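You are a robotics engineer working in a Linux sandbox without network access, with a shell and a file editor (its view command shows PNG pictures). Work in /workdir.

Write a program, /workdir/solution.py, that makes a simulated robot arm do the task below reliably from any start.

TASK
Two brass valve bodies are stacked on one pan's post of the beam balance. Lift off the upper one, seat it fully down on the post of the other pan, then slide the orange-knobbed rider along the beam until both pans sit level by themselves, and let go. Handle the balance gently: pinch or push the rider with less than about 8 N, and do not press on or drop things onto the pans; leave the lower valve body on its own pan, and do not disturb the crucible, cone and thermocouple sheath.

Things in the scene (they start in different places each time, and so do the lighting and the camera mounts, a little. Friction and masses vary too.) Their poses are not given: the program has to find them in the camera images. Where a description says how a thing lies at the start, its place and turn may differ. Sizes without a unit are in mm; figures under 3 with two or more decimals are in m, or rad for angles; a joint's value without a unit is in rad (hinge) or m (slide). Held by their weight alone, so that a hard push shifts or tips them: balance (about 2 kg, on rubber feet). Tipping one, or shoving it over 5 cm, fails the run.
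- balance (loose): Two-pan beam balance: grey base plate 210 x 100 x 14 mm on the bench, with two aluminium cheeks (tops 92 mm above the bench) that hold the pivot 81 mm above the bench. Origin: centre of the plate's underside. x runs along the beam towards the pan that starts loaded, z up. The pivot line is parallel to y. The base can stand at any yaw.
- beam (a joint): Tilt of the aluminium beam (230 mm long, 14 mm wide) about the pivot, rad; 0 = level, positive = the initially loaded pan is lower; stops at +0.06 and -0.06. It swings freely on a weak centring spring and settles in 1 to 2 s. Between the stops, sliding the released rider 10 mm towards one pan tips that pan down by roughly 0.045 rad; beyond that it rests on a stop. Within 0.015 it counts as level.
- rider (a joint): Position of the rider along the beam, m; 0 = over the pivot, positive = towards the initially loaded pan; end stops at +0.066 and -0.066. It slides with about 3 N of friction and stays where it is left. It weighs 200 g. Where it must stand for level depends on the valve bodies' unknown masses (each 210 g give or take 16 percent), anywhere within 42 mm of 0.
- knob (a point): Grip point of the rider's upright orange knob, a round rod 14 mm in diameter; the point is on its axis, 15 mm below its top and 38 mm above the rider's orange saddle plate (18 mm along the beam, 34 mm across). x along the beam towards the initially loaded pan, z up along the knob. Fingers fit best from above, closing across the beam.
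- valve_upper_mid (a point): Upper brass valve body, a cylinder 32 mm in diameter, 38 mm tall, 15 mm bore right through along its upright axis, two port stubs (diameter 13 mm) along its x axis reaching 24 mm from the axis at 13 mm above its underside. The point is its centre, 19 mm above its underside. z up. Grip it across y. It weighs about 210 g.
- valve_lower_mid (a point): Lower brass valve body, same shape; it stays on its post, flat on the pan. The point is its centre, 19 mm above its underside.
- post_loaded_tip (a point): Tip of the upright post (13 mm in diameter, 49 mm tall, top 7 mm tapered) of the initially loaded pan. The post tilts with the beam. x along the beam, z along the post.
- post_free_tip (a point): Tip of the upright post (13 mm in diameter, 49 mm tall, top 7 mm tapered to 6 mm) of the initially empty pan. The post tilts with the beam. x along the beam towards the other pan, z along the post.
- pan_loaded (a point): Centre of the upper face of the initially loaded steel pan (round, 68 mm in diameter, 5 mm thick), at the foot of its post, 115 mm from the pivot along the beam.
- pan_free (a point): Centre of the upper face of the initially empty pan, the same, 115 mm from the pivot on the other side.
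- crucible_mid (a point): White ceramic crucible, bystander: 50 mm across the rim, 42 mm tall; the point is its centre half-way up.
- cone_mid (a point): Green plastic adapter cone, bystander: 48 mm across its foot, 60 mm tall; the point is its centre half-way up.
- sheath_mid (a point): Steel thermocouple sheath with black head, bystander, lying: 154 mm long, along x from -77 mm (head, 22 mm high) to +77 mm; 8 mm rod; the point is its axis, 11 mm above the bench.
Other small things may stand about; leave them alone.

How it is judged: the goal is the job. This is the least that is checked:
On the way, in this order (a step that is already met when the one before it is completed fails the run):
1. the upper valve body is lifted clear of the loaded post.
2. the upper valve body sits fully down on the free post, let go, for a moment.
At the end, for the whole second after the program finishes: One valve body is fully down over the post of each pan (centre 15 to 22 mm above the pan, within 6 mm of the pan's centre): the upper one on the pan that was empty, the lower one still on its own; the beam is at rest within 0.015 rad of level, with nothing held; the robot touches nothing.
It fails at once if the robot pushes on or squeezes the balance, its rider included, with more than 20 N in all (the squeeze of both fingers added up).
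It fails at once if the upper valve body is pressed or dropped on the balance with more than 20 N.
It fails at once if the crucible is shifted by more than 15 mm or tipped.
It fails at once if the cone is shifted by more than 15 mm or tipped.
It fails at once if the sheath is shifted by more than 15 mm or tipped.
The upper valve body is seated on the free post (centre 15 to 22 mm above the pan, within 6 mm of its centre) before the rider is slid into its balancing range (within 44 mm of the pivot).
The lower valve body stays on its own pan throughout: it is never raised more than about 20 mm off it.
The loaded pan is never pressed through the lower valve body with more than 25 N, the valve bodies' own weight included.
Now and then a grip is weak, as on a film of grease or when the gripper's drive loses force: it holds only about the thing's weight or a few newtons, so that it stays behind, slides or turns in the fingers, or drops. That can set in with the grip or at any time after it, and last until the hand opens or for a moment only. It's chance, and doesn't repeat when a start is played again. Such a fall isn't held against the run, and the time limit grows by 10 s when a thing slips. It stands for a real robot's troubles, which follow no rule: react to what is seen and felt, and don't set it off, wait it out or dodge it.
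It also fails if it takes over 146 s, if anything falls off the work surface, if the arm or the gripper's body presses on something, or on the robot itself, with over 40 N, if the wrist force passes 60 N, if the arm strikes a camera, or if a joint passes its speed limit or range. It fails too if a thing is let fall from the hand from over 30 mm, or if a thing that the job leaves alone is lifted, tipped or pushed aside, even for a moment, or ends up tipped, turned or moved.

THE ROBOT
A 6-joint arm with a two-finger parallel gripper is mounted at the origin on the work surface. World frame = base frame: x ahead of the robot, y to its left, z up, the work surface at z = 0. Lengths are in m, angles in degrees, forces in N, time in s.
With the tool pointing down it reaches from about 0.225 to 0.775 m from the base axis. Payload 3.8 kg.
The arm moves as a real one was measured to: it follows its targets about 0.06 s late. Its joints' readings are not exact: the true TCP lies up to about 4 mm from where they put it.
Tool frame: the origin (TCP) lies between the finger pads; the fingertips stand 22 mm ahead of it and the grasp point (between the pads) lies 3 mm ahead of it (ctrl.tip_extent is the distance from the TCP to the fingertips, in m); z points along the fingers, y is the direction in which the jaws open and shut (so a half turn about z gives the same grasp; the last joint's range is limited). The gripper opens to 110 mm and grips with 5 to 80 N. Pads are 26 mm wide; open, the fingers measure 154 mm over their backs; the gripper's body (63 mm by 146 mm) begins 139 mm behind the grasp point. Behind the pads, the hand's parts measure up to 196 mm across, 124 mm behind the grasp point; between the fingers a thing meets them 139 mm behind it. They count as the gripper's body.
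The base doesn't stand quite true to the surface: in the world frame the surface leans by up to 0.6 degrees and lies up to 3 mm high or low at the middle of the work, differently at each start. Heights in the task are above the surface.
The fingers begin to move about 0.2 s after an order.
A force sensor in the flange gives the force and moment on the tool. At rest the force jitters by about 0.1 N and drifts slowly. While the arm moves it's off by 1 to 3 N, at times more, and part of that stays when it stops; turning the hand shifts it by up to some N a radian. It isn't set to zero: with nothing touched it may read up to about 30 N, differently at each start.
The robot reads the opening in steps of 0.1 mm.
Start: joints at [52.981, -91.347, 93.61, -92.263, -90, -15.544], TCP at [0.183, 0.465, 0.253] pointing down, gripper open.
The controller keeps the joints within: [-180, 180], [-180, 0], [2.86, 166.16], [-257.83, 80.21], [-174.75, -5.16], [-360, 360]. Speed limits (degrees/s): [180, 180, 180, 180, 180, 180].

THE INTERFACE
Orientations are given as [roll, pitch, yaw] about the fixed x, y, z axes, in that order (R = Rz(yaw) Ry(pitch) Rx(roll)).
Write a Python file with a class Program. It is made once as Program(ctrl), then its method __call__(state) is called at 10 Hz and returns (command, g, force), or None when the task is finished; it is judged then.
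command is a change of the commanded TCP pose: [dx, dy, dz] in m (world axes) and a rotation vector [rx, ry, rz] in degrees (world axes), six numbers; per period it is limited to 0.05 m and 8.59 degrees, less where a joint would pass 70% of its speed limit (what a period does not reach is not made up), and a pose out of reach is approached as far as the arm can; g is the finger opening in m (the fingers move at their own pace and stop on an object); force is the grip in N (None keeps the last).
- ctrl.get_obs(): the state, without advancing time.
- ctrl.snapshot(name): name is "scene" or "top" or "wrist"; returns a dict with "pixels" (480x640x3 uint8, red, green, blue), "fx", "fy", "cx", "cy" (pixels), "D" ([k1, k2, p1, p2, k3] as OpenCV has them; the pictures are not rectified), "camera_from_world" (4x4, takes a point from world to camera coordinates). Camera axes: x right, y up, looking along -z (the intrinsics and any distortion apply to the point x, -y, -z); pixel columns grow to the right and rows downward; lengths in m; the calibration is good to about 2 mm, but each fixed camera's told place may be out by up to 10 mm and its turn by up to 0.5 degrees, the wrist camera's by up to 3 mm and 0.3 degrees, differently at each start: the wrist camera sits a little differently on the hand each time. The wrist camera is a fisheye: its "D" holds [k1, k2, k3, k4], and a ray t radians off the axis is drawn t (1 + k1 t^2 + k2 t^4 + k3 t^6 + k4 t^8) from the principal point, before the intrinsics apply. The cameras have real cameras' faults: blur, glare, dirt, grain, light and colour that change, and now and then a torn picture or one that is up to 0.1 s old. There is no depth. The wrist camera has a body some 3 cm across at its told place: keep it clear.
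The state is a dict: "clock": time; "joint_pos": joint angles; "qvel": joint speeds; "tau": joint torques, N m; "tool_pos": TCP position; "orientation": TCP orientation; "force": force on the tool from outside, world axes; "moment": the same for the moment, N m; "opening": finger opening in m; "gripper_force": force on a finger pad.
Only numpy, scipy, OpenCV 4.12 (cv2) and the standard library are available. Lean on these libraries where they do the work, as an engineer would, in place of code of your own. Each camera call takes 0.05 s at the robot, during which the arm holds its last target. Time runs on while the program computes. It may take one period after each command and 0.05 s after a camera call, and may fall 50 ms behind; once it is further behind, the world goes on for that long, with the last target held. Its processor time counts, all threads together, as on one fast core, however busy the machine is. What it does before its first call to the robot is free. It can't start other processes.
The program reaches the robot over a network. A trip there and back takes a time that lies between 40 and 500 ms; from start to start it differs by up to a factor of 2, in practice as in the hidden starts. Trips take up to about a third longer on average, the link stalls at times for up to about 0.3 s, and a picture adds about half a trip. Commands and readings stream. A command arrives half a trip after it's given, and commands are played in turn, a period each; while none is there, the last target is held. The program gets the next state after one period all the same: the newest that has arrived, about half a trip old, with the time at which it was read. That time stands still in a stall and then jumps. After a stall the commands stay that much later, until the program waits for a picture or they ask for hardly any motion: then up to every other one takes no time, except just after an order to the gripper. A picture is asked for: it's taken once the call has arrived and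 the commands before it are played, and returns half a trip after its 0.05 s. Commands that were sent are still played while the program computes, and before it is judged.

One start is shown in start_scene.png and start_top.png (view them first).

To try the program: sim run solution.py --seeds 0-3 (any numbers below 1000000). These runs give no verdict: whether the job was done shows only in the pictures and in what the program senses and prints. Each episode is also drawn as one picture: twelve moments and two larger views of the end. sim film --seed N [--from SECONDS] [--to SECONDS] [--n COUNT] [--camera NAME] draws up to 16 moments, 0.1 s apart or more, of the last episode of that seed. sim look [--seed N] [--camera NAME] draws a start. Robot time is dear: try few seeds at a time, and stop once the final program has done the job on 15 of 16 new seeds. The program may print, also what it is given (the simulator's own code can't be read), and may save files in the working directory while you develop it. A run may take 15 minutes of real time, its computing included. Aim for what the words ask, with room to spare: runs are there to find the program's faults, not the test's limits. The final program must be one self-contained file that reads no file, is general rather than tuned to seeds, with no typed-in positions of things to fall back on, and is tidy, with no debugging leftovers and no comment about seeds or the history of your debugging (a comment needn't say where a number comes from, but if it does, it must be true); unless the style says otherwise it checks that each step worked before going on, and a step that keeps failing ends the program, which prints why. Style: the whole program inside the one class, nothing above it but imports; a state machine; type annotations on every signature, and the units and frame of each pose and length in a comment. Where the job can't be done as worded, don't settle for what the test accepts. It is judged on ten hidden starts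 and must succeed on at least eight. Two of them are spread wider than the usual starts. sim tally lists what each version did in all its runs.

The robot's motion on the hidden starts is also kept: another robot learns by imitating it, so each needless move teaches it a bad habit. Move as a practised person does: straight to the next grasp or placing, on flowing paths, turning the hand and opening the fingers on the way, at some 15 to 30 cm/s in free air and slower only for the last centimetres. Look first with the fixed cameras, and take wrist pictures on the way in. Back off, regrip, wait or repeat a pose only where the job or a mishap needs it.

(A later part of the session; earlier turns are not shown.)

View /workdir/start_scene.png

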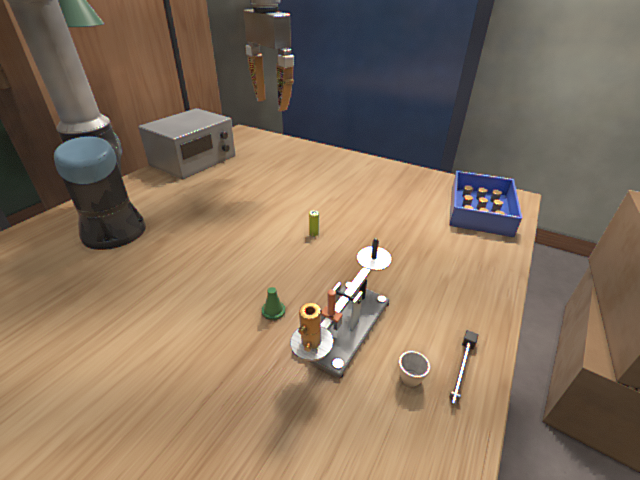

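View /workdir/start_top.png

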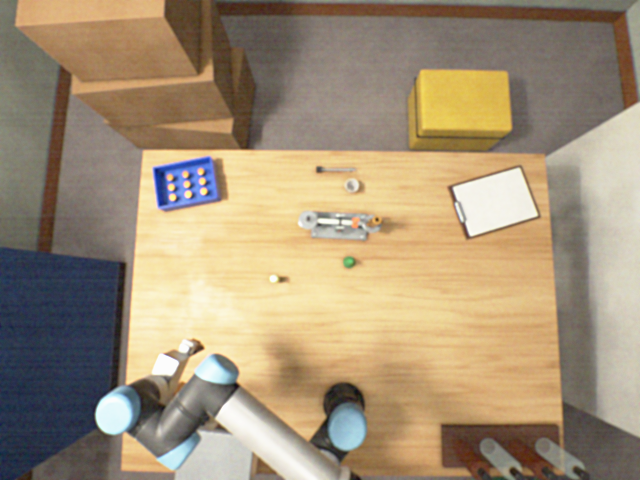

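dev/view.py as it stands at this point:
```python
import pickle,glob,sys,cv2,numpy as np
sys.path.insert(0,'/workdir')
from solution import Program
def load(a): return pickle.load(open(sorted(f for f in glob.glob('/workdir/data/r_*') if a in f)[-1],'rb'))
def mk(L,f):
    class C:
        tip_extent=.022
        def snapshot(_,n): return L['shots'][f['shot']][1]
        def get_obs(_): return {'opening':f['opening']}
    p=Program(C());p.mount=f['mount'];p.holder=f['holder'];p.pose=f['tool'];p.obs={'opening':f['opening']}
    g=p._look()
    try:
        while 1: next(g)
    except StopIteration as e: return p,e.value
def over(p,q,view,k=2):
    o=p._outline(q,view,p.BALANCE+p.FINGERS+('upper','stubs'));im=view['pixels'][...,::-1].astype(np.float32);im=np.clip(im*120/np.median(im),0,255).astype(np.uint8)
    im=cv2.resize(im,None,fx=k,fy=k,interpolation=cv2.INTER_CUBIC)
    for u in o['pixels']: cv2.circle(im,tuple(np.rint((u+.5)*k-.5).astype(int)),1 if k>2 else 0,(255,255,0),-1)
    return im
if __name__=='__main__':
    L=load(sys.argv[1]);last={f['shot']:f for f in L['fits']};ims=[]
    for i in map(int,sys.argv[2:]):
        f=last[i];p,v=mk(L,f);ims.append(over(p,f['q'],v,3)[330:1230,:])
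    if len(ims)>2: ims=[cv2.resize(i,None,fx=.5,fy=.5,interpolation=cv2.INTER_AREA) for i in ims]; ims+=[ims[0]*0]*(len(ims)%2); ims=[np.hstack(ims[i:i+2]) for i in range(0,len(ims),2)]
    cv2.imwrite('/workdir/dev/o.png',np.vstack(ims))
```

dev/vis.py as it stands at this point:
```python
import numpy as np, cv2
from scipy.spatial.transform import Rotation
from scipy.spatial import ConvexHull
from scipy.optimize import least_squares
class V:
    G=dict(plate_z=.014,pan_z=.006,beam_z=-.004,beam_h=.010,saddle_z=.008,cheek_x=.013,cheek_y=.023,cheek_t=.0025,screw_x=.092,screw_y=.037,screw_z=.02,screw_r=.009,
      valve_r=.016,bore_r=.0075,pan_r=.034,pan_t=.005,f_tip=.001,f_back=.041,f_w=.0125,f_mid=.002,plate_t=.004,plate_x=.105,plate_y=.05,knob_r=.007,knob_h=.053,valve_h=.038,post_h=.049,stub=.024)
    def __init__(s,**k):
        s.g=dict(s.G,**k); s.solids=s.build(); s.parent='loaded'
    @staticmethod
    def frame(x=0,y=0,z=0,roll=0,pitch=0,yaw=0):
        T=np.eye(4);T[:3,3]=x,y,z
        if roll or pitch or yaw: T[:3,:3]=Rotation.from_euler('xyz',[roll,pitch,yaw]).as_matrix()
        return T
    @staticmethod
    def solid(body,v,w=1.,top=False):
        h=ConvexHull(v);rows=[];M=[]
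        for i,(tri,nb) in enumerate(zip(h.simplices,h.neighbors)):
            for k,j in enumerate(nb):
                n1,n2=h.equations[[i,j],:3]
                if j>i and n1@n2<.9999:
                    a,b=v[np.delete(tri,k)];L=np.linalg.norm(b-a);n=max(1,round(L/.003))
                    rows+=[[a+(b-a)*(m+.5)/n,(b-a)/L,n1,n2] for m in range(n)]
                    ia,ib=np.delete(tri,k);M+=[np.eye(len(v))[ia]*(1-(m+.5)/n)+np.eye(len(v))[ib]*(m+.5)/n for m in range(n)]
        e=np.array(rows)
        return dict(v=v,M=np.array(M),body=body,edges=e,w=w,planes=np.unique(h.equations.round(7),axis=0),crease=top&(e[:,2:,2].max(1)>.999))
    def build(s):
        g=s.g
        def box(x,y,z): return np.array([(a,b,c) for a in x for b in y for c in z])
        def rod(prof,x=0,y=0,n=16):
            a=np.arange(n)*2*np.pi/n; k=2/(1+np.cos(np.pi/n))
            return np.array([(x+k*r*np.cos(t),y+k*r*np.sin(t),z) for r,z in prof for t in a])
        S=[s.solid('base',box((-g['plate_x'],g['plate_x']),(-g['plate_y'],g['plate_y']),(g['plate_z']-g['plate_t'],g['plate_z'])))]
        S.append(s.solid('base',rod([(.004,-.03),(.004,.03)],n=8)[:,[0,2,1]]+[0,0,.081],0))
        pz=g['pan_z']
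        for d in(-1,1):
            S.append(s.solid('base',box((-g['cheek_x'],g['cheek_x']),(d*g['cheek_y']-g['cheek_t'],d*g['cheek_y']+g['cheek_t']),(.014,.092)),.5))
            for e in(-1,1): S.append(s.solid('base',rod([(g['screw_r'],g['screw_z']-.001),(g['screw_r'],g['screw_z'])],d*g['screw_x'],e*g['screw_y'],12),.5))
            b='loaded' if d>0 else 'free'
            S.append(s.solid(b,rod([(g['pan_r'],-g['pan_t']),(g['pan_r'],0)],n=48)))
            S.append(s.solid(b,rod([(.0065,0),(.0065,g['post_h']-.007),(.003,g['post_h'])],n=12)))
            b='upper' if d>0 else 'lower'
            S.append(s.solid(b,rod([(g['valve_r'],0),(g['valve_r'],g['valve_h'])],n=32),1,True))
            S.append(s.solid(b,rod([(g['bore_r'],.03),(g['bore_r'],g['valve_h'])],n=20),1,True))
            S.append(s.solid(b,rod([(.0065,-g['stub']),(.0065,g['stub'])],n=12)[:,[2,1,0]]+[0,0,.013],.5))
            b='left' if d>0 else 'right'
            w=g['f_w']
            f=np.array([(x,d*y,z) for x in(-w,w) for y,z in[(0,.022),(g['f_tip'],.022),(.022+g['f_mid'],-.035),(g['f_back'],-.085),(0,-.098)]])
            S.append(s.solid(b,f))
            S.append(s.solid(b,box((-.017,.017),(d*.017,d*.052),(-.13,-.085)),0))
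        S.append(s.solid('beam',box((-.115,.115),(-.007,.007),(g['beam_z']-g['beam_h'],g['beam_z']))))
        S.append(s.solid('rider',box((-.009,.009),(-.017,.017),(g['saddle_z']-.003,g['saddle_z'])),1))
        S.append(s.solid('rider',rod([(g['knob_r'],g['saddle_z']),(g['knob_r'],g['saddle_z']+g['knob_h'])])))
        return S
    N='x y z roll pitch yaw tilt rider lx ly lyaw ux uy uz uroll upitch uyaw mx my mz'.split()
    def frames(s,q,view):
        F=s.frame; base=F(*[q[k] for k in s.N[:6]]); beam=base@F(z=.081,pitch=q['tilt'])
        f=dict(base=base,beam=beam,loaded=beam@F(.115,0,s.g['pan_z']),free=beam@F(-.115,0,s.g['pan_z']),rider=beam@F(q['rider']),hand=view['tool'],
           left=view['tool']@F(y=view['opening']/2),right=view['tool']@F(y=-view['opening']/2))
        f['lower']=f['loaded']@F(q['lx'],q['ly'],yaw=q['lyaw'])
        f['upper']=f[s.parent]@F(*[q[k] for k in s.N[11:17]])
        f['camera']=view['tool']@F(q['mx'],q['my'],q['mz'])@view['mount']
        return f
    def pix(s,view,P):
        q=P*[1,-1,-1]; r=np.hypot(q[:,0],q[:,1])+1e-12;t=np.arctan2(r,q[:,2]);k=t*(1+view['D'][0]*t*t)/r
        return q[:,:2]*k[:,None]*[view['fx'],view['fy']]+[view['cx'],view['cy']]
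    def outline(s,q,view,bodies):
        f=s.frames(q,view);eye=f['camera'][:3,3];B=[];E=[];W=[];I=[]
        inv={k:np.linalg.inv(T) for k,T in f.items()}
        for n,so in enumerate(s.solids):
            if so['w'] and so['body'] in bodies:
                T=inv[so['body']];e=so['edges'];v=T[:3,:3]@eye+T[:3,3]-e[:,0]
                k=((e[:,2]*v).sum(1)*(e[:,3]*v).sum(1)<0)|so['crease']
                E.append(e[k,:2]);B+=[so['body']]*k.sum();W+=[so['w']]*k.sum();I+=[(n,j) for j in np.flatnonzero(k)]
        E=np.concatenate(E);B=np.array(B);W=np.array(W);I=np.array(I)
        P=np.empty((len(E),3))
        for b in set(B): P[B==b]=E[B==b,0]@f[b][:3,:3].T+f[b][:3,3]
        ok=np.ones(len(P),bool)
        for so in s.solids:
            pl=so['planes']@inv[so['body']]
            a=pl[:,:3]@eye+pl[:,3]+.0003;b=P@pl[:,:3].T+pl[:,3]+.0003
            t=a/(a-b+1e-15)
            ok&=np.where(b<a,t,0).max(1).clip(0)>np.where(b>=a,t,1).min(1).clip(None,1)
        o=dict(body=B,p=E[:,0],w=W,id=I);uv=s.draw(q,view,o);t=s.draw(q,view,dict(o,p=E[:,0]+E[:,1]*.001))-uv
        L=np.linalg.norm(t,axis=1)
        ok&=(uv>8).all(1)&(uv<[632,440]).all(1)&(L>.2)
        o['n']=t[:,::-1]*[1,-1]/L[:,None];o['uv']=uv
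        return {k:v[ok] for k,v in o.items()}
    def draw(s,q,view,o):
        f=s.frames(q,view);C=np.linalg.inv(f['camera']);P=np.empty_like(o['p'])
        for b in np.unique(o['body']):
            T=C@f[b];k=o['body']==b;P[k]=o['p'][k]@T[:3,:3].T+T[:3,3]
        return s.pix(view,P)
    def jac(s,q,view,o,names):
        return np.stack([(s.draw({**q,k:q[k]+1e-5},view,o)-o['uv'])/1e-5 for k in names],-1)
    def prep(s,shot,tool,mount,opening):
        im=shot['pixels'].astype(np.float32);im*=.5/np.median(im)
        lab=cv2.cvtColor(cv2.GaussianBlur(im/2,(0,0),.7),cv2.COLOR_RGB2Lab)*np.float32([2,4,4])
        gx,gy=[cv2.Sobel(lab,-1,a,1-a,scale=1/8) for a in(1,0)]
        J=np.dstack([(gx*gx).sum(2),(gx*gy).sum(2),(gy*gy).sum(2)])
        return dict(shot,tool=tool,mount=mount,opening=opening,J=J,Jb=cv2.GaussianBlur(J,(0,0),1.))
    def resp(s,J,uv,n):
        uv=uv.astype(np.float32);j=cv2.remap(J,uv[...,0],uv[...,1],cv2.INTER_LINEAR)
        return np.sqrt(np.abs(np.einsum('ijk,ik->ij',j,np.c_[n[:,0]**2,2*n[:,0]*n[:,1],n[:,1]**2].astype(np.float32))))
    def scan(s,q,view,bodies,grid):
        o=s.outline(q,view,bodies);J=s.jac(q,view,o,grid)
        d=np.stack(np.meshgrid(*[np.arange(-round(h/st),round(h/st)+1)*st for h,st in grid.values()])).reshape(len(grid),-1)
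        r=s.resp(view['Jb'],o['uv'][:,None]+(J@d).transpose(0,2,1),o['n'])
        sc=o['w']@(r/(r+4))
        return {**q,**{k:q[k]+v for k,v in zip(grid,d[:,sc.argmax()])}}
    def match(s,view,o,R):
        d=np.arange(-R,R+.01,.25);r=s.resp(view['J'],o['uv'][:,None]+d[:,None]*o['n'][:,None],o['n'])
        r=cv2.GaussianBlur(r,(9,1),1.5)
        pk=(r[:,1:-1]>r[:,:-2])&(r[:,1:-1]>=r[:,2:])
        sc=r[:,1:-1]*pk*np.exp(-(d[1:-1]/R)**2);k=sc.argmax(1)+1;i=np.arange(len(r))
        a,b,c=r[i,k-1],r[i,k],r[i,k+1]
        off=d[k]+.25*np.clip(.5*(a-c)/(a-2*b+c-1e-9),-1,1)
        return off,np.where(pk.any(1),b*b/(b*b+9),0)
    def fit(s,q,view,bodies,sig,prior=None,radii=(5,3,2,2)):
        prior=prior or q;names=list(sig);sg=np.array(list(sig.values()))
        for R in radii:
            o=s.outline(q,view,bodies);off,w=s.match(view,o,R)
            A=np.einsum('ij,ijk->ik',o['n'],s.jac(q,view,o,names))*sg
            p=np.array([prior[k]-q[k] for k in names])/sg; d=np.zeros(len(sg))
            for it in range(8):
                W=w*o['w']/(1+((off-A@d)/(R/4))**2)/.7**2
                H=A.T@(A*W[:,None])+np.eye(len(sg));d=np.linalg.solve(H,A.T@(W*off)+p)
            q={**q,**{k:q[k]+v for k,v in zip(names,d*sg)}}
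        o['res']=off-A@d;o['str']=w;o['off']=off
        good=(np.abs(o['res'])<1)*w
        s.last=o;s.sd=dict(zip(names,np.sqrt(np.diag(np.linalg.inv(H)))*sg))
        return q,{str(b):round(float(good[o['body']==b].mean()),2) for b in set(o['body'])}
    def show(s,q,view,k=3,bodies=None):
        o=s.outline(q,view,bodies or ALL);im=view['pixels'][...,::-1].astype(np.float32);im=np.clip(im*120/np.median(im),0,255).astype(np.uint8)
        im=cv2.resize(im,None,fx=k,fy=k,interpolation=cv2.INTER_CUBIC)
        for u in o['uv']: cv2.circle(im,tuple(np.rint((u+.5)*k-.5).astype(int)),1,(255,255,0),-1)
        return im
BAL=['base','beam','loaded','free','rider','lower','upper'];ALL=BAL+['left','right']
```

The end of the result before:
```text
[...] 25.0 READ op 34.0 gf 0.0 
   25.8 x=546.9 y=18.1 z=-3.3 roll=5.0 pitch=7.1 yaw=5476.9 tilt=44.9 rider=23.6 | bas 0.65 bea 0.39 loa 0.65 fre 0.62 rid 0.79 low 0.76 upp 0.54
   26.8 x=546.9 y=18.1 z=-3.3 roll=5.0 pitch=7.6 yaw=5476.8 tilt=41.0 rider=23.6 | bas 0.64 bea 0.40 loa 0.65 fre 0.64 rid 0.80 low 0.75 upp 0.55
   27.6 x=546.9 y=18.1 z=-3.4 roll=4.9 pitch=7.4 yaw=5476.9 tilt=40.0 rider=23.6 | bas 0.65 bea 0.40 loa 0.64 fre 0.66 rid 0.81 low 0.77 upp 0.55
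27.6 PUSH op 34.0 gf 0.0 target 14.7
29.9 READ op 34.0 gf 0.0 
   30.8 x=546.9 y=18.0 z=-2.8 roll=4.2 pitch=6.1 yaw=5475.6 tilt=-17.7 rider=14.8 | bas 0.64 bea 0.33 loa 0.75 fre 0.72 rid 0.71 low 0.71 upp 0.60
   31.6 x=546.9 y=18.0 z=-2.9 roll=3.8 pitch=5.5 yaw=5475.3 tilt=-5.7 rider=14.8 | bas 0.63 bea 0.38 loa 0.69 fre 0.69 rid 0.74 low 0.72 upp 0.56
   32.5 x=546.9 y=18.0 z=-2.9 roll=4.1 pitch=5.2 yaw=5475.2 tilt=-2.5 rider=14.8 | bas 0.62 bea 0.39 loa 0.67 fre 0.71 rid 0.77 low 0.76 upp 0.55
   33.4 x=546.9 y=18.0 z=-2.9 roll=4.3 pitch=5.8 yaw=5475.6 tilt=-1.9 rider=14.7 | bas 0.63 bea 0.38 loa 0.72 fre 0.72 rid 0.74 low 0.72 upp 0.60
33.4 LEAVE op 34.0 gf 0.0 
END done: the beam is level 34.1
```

```bash
cd /workdir; cat > dev/sum.py <<'E'
import sys;sys.path.insert(0,'/workdir/dev')
from view import *
import os
np.set_printoptions(precision=1,suppress=True,linewidth=220)
for f in sorted(glob.glob('/workdir/data/r_*'),key=os.path.getmtime)[-int(sys.argv[1]):]:
    L=pickle.load(open(f,'rb'));O=L['obs'];out=[f[-8:-4]]
    for name in('grasp','seat','push'):
        I=[i for i,o in enumerate(O) if o[0]==name]
        if not I: continue
        I=list(range(I[0]+2,min(I[-1]+5,len(O)))) if name!='push' else I
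        F=np.array([O[i][1]['force'] for i in I]);F-=F[0]
        out.append('%s lat %.1f z %.1f'%(name,np.hypot(*F[:,:2].T).max(),F[:,2].max()))
        if name=='seat':
            z=np.array([O[i][1]['tool_pos'][2] for i in I]);k=z.argmin();out.append(' '.join('%.1f:%.1f'%((z[j]-z[k])*1000,F[j,2]) for j in range(max(k-8,0),k+1)))
    print(' | '.join(out))
E
python3 dev/sum.py 9; ls -t pics | head -9
```

```bash
cd /workdir; cp pics/$(ls -t pics | grep _15.png | head -1) dev/f.png
```

View /workdir/dev/f.png

```text
0000 | grasp lat 1.5 z 1.6 | seat lat 1.3 z 3.8 | 18.5:0.9 14.3:0.8 10.6:0.2 7.5:-0.6 4.6:-0.1 1.2:0.8 0.4:3.7 0.0:3.8 0.0:3.6 | push lat 5.0 z 3.9
142a | grasp lat 0.9 z 1.2 | seat lat 1.4 z 2.9 | 16.9:0.8 13.2:1.2 9.7:1.0 5.5:0.4 2.4:0.5 1.3:0.5 0.1:0.8 0.0:1.1 0.0:1.0 | push lat 4.2 z 4.8
1650 | grasp lat 1.8 z 2.7 | seat lat 0.9 z 2.2 | 18.8:0.6 14.7:-0.0 12.7:1.1 10.5:0.6 4.3:0.6 1.8:0.8 0.4:0.1 0.0:2.2 0.0:2.1 | push lat 5.1 z 5.1
6134 | grasp lat 1.8 z 1.6 | seat lat 1.3 z 3.7 | 16.6:-0.2 11.9:0.8 8.1:0.2 4.6:0.0 1.9:-0.2 0.7:3.2 0.1:3.2 0.0:3.5 0.0:3.7 | push lat 5.3 z 3.2
ac1c | grasp lat 1.8 z 1.0 | seat lat 1.1 z 2.6 | 14.8:0.7 11.4:0.6 6.1:0.5 3.2:0.1 1.6:-0.2 0.4:1.8 0.0:2.5 0.0:2.6 0.0:2.1 | push lat 5.1 z 3.9
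020f | grasp lat 1.2 z 0.9 | seat lat 1.5 z 3.7 | 19.2:0.4 16.7:0.1 12.9:-0.2 7.3:0.2 4.9:-0.1 1.8:3.2 0.4:3.4 0.0:3.7 0.0:3.4 | push lat 4.6 z 2.9
ffc1 | grasp lat 1.5 z 2.1 | seat lat 1.1 z 3.0 | 21.0:0.9 19.1:0.9 13.4:0.7 9.9:0.1 6.9:0.7 3.9:0.2 1.4:0.8 0.2:0.7 0.0:1.4 | push lat 4.6 z 3.9
b9e5 | grasp lat 1.2 z 0.7 | seat lat 1.5 z 3.8 | 9.2:0.8 5.5:0.1 3.0:0.8 0.8:0.6 0.2:3.8 0.0:3.6 0.0:3.8 0.0:2.5 0.0:2.7 | push lat 4.2 z 4.1
f630 | grasp lat 1.3 z 1.7 | seat lat 1.2 z 3.4 | 18.6:0.6 15.9:1.1 11.7:0.8 7.6:0.8 4.3:0.2 1.9:0.3 0.6:0.2 0.0:3.4 0.0:3.1 | push lat 5.5 z 4.2
film_14_17.png
film_14_16.png
film_14_15.png
film_14_14.png
film_14_13.png
film_14_12.png
film_14_11.png
film_14_10.png
film_6_3.png
```

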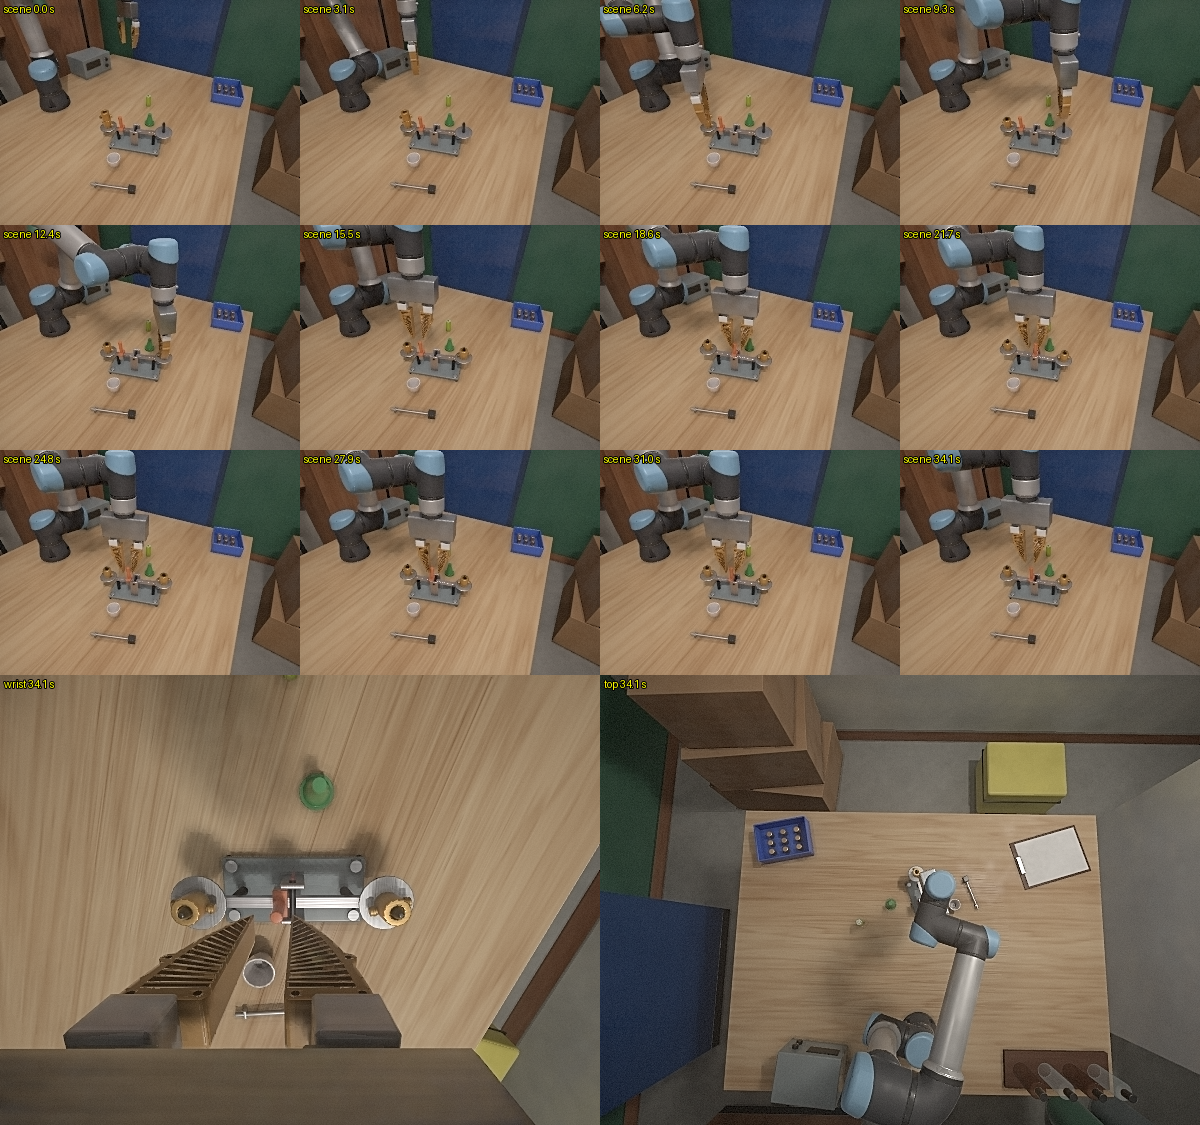

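```bash
cd /workdir; cat > dev/ba2.py <<'E'
import pickle,glob,time,sys
sys.path.insert(0,'dev')
from vis import *
np.set_printoptions(precision=2,suppress=True,linewidth=200)
G={'plate_z': 12.77, 'pan_z': 6.68, 'beam_z': 1.5, 'beam_h': .3, 'saddle_z': 8.82, 'cheek_x': 14.45, 'cheek_y': 22.1, 'cheek_t': 2.37, 'screw_x': 90.16, 'screw_y': 37.13, 'screw_z': 20.5, 'screw_r': 8.68, 'valve_r': 15.42, 'bore_r': 7.9, 'pan_r': 33.74, 'pan_t': 1.06, 'f_tip': 3.7, 'f_back': 39.77, 'f_w': 12.2, 'f_mid': 6.98, 'plate_t': 6.16, 'plate_x': 104.86, 'plate_y': 49.98, 'knob_r': 6.54, 'knob_h': 52.89, 'valve_h': 38.0, 'post_h': 47.9, 'stub': 23.91,'fs':0,'k1':0,'piv':0,'beam_y':7,'cheek_z':92,'cheek_0':14}
G={k:x/1000 for k,x in G.items()}
src=open('dev/vis.py').read().replace("(-.007,.007),(g['beam_z']","(-g['beam_y'],g['beam_y']),(g['beam_z']").replace("(.014,.092)","(g['cheek_0'],g['cheek_z'])").replace("(1+view['D'][0]*t*t)","(1+s.g['fs'])*(1+(view['D'][0]+s.g['k1'])*t*t)").replace("beam=base@F(z=.081,pitch=q['tilt'])","beam=base@F(z=.081+s.g['piv'],pitch=q['tilt'])@F(z=-s.g['piv'])").replace("[0,0,.081],0)","[0,0,.084],0)")
src=src.replace("f['camera']=view['tool']@F(q['mx'],q['my'],q['mz'])@view['mount']","f['camera']=view['tool']@F(q['mx'],q['my'],q['mz'],q['mr'],q['mp'],q['mw'])@view['mount']")
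exec(src)
v=V(**G);runs=[]
for f in sorted(glob.glob('data/r_*')):
    L=pickle.load(open(f,'rb'));last={x['shot']:x for x in L['fits']};R=[];ks=sorted(last)
    for i in ks:
        x=last[i]
        if x['state']=='read' and i+1 in last and abs(last[i+1]['q']['rider']-x['q']['rider'])<.001: continue
        q=dict(x['q'],mr=0,mp=0,mw=0);fixed=x['state']!='read' or abs(q['tilt'])>.0585
        if fixed:q['tilt']=np.sign(q['tilt'])*.06
        if x['holder']=='free': q['uz']=0
        q['lyaw']=0
        R.append([q,v.prep(L['shots'][i][1],x['tool'],x['mount'],x['opening']),x['holder'],fixed,x['state']])
    runs.append(R)
FIX=sys.argv[1].split(',')+['valve_h','beam_h','stub','f_tip','f_back','f_w','f_mid']
GN=[k for k in G if k not in FIX]
own=V.N[:6]+['tilt','rider','lx','ly','ux','uy']
for Rr in (4,3,3,2,2,2,2):
    alt=[V(**{**v.g,k:v.g[k]+1e-5}) for k in GN];n=len(GN);H=np.eye(n)*100;b=np.zeros(n);back=[];cost=0
    for R in runs:
      for q,view,holder,fixed,st in R:
        for a in alt+[v]:a.parent=holder
        o=v.outline(q,view,BAL if holder!='hand' else BAL[:-1]);off,w=v.match(view,o,Rr);J=[]
        w*=np.array([v.solids[x]['v'].shape[0]!=24 or v.solids[x]['body'] not in('upper','lower') for x,y in o['id']])
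        for a in alt:
            pp=[so['M']@sa['v'] for so,sa in zip(v.solids,a.solids)]
            J.append((a.draw(q,view,dict(o,p=np.array([pp[x][y] for x,y in o['id']])))-o['uv'])/1e-5)
        nm=[k for k in own if not(k=='tilt' and fixed)]
        A=np.einsum('ij,ijk->ik',o['n'],np.stack(J,-1));B=np.einsum('ij,ijk->ik',o['n'],v.jac(q,view,o,nm))
        W=w/(1+(off/(Rr/3))**2);cost+=(w*np.log1p((off/.6)**2)).sum()/w.sum()
        pr=np.array([1/.0007**2 if k in('lx','ly','ux','uy') else 100 for k in nm]);pm=np.array([-q[k] if k in('lx','ly','ux','uy') else 0 for k in nm])
        C=np.linalg.inv(B.T@(B*W[:,None])+np.diag(pr));AB=A.T@(B*W[:,None]);bb=B.T@(W*off)+pr*pm
        H+=A.T@(A*W[:,None])-AB@C@AB.T;b+=A.T@(W*off)-AB@C@bb;back.append((q,nm,C,AB,bb))
    d=np.linalg.solve(H,b)
    v=V(**{**v.g,**{k:v.g[k]+d[j]*1.4 for j,k in enumerate(GN)}})
    for q,nm,C,AB,bb in back:
        for k,x in zip(nm,C@(bb-AB.T@d)): q[k]+=x*1.4
print(cost/len(back),{k:round(float(x)*1000,2) for k,x in v.g.items()})
print(dict(zip(GN,np.round(np.sqrt(np.diag(np.linalg.inv(H)))*1000,2).tolist())))
for R in runs[:5]:
    for q,_,_,fx,st in R: print(st[:4],np.array([q[k] for k in own])*1000)
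    print()
E
export OMP_NUM_THREADS=1 OPENBLAS_NUM_THREADS=1; python3 dev/ba2.py fs,k1 > dev/b1.txt & python3 dev/ba2.py k1 > dev/b2.txt &  python3 dev/ba2.py none > dev/b3.txt; wait; head -2 dev/b1.txt dev/b3.txt; cat dev/b2.txt
```

```text
==> dev/b1.txt <==
0.39408897057414816 {'plate_z': 13.92, 'pan_z': 7.03, 'beam_z': 2.87, 'beam_h': 0.3, 'saddle_z': 10.0, 'cheek_x': 14.5, 'cheek_y': 22.09, 'cheek_t': 2.21, 'screw_x': 90.07, 'screw_y': 37.05, 'screw_z': 21.0, 'screw_r': 8.68, 'valve_r': 15.23, 'bore_r': 8.14, 'pan_r': 33.78, 'pan_t': 0.35, 'f_tip': 3.7, 'f_back': 39.77, 'f_w': 12.2, 'f_mid': 6.98, 'plate_t': 6.83, 'plate_x': 104.59, 'plate_y': 49.71, 'knob_r': 6.63, 'knob_h': 51.72, 'valve_h': 38.0, 'post_h': 48.37, 'stub': 23.91, 'fs': 0.0, 'k1': 0.0, 'piv': 2.44, 'beam_y': 6.52, 'cheek_z': 93.49, 'cheek_0': 3.65}
{'plate_z': 13.02, 'pan_z': 13.02, 'beam_z': 13.02, 'saddle_z': 13.02, 'cheek_x': 0.03, 'cheek_y': 0.03, 'cheek_t': 0.04, 'screw_x': 0.06, 'screw_y': 0.03, 'screw_z': 13.02, 'screw_r': 0.02, 'valve_r': 0.01, 'bore_r': 0.02, 'pan_r': 0.03, 'pan_t': 0.17, 'plate_t': 0.59, 'plate_x': 0.08, 'plate_y': 0.05, 'knob_r': 0.02, 'knob_h': 0.22, 'post_h': 0.1, 'piv': 13.03, 'beam_y': 0.01, 'cheek_z': 13.02, 'cheek_0': 99.99}

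==> dev/b3.txt <==
0.3793597747928909 {'plate_z': 8.01, 'pan_z': 2.0, 'beam_z': -2.26, 'beam_h': 0.3, 'saddle_z': 4.72, 'cheek_x': 14.49, 'cheek_y': 22.07, 'cheek_t': 2.2, 'screw_x': 89.87, 'screw_y': 36.95, 'screw_z': 15.39, 'screw_r': 8.66, 'valve_r': 15.27, 'bore_r': 8.14, 'pan_r': 33.73, 'pan_t': 0.6, 'f_tip': 3.7, 'f_back': 39.77, 'f_w': 12.2, 'f_mid': 6.98, 'plate_t': 5.87, 'plate_x': 104.43, 'plate_y': 49.63, 'knob_r': 6.63, 'knob_h': 52.47, 'valve_h': 38.0, 'post_h': 48.91, 'stub': 23.91, 'fs': 19.91, 'k1': -10.19, 'piv': -1.31, 'beam_y': 6.52, 'cheek_z': 88.45, 'cheek_0': 8.25}
{'plate_z': 12.93, 'pan_z': 12.93, 'beam_z': 12.93, 'saddle_z': 12.93, 'cheek_x': 0.03, 'cheek_y': 0.03, 'cheek_t': 0.04, 'screw_x': 0.07, 'screw_y': 0.03, 'screw_z': 12.93, 'screw_r': 0.02, 'valve_r': 0.02, 'bore_r': 0.02, 'pan_r': 0.03, 'pan_t': 0.18, 'plate_t': 0.63, 'plate_x': 0.09, 'plate_y': 0.05, 'knob_r': 0.02, 'knob_h': 0.24, 'post_h': 0.13, 'fs': 2.61, 'k1': 1.61, 'piv': 12.94, 'beam_y': 0.01, 'cheek_z': 12.93, 'cheek_0': 12.94}
0.39220260417444136 {'plate_z': 10.92, 'pan_z': 4.18, 'beam_z': 0.09, 'beam_h': 0.3, 'saddle_z': 7.09, 'cheek_x': 14.5, 'cheek_y': 22.11, 'cheek_t': 2.2, 'screw_x': 89.92, 'screw_y': 37.0, 'screw_z': 18.19, 'screw_r': 8.67, 'valve_r': 15.24, 'bore_r': 8.14, 'pan_r': 33.76, 'pan_t': 0.39, 'f_tip': 3.7, 'f_back': 39.77, 'f_w': 12.2, 'f_mid': 6.98, 'plate_t': 6.11, 'plate_x': 104.46, 'plate_y': 49.68, 'knob_r': 6.64, 'knob_h': 52.11, 'valve_h': 38.0, 'post_h': 48.63, 'stub': 23.91, 'fs': 10.04, 'k1': 0.0, 'piv': -0.46, 'beam_y': 6.53, 'cheek_z': 90.75, 'cheek_0': 2.39}
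{'plate_z': 13.04, 'pan_z': 13.03, 'beam_z': 13.03, 'saddle_z': 13.03, 'cheek_x': 0.03, 'cheek_y': 0.03, 'cheek_t': 0.04, 'screw_x': 0.06, 'screw_y': 0.03, 'screw_z': 13.03, 'screw_r': 0.02, 'valve_r': 0.01, 'bore_r': 0.02, 'pan_r': 0.03, 'pan_t': 0.17, 'plate_t': 0.59, 'plate_x': 0.09, 'plate_y': 0.05, 'knob_r': 0.02, 'knob_h': 0.23, 'post_h': 0.12, 'fs': 2.17, 'piv': 13.05, 'beam_y': 0.01, 'cheek_z': 13.03, 'cheek_0': 99.99}
appr [ 583.27  -64.14   -5.17   -1.63   -2.76 3764.11   60.     55.89   -0.16    0.27    0.84    0.18]
aim [ 586.25  -64.16   -7.3    19.14   12.96 3744.74   60.     80.61   -0.     -0.      0.     -0.  ]
insp [ 583.    -63.62   -5.84   -4.39   -3.15 3765.56   60.     55.98    0.25    0.26    0.19   -0.19]
read [ 583.7   -63.97   -4.92   -3.53   -3.38 3766.23  -60.      2.07    0.31    0.09    0.34    0.1 ]
read [ 583.54  -63.56   -5.25   -3.27   -2.53 3766.39   40.46   26.25    0.3     0.24    0.12   -0.09]
read [ 583.65  -63.76   -5.27   -3.1    -0.6  3765.23    3.77   18.14    0.18    0.17    0.12   -0.06]

appr [ 545.33  -16.5    -6.54   -8.02   -3.64 4124.82   60.     57.86   -0.25    0.34    0.53    0.35]
aim [ 548.83  -17.74   -5.76   -5.71   -5.19 4124.61   60.     57.75   -0.     -0.     -0.      0.  ]
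insp [ 546.32  -15.36   -5.75  -10.06   -4.23 4123.88   60.     58.03    0.23    0.23   -0.13   -0.37]
read [ 547.32  -15.5    -5.3   -10.78   -4.09 4124.67  -10.52    0.25    0.58    0.22   -0.16   -0.49]
read [ 547.22  -15.41   -5.19  -11.16   -2.46 4124.48    2.11    2.4     0.35    0.25   -0.21   -0.41]

appr [ 524.83   20.04   -4.66    5.28   -8.59 4307.71   60.     51.42   -0.55    0.28    0.59    0.21]
aim [ 528.33   19.07   -4.06    9.9    -7.52 4308.6    60.     50.57    0.     -0.     -0.     -0.  ]
insp [ 527.57   19.97   -4.05    7.24  -10.58 4307.59   60.     51.58    0.44    0.2     0.25   -0.12]
read [ 528.35   20.07   -3.5     8.65   -8.42 4308.06  -45.45    0.41    0.33    0.26    0.18   -0.28]
read [ 528.26   20.13   -3.54    9.02   -9.15 4307.96    6.42   10.79    0.17    0.1     0.14   -0.33]

appr [ 694.3   -21.63   -6.6    -7.18   -0.49 4817.27   60.     51.2    -0.37    0.12    0.6     0.11]
aim [ 697.58  -21.23   -7.18   -5.42   -2.22 4818.85   60.     50.05   -0.     -0.      0.     -0.  ]
insp [ 694.15  -21.24   -6.07  -11.4     2.4  4817.86   60.     50.99    0.28    0.07    0.16   -0.39]
read [ 694.93  -20.88   -5.59  -11.56    3.81 4818.95  -60.      0.16    0.46   -0.05    0.4    -0.43]
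read [ 694.56  -20.89   -5.75  -11.49    4.9  4818.8   -54.1    24.51    0.41    0.03    0.06   -0.33]
read [ 694.32  -20.92   -5.78  -12.37    3.74 4818.08    1.06   36.36    0.47   -0.04    0.11   -0.43]

appr [ 523.71  -86.2    -5.97    8.44   -5.13 3374.03   60.     59.14   -0.68    0.13    0.52   -0.02]
aim [ 525.21  -88.76   -6.89   16.45   -2.01 3373.65   60.     61.92    0.     -0.     -0.     -0.  ]
insp [ 523.58  -84.78   -6.66    4.58   -7.46 3374.76   60.     59.07    0.09    0.38    0.17    0.38]
read [ 524.27  -85.4    -6.      6.34   -7.64 3375.63  -60.      1.46    0.37    0.36    0.11    0.31]
read [ 524.18  -84.93   -6.22    5.29   -6.78 3375.03   56.11   25.81    0.36    0.23    0.07    0.39]
read [ 524.27  -85.41   -6.06    6.87   -7.1  3375.1   -46.93    3.72    0.37    0.31    0.18    0.41]
read [ 524.23  -85.09   -6.09    5.54   -7.06 3375.03    6.44   15.07    0.34    0.28    0.18    0.39]
```

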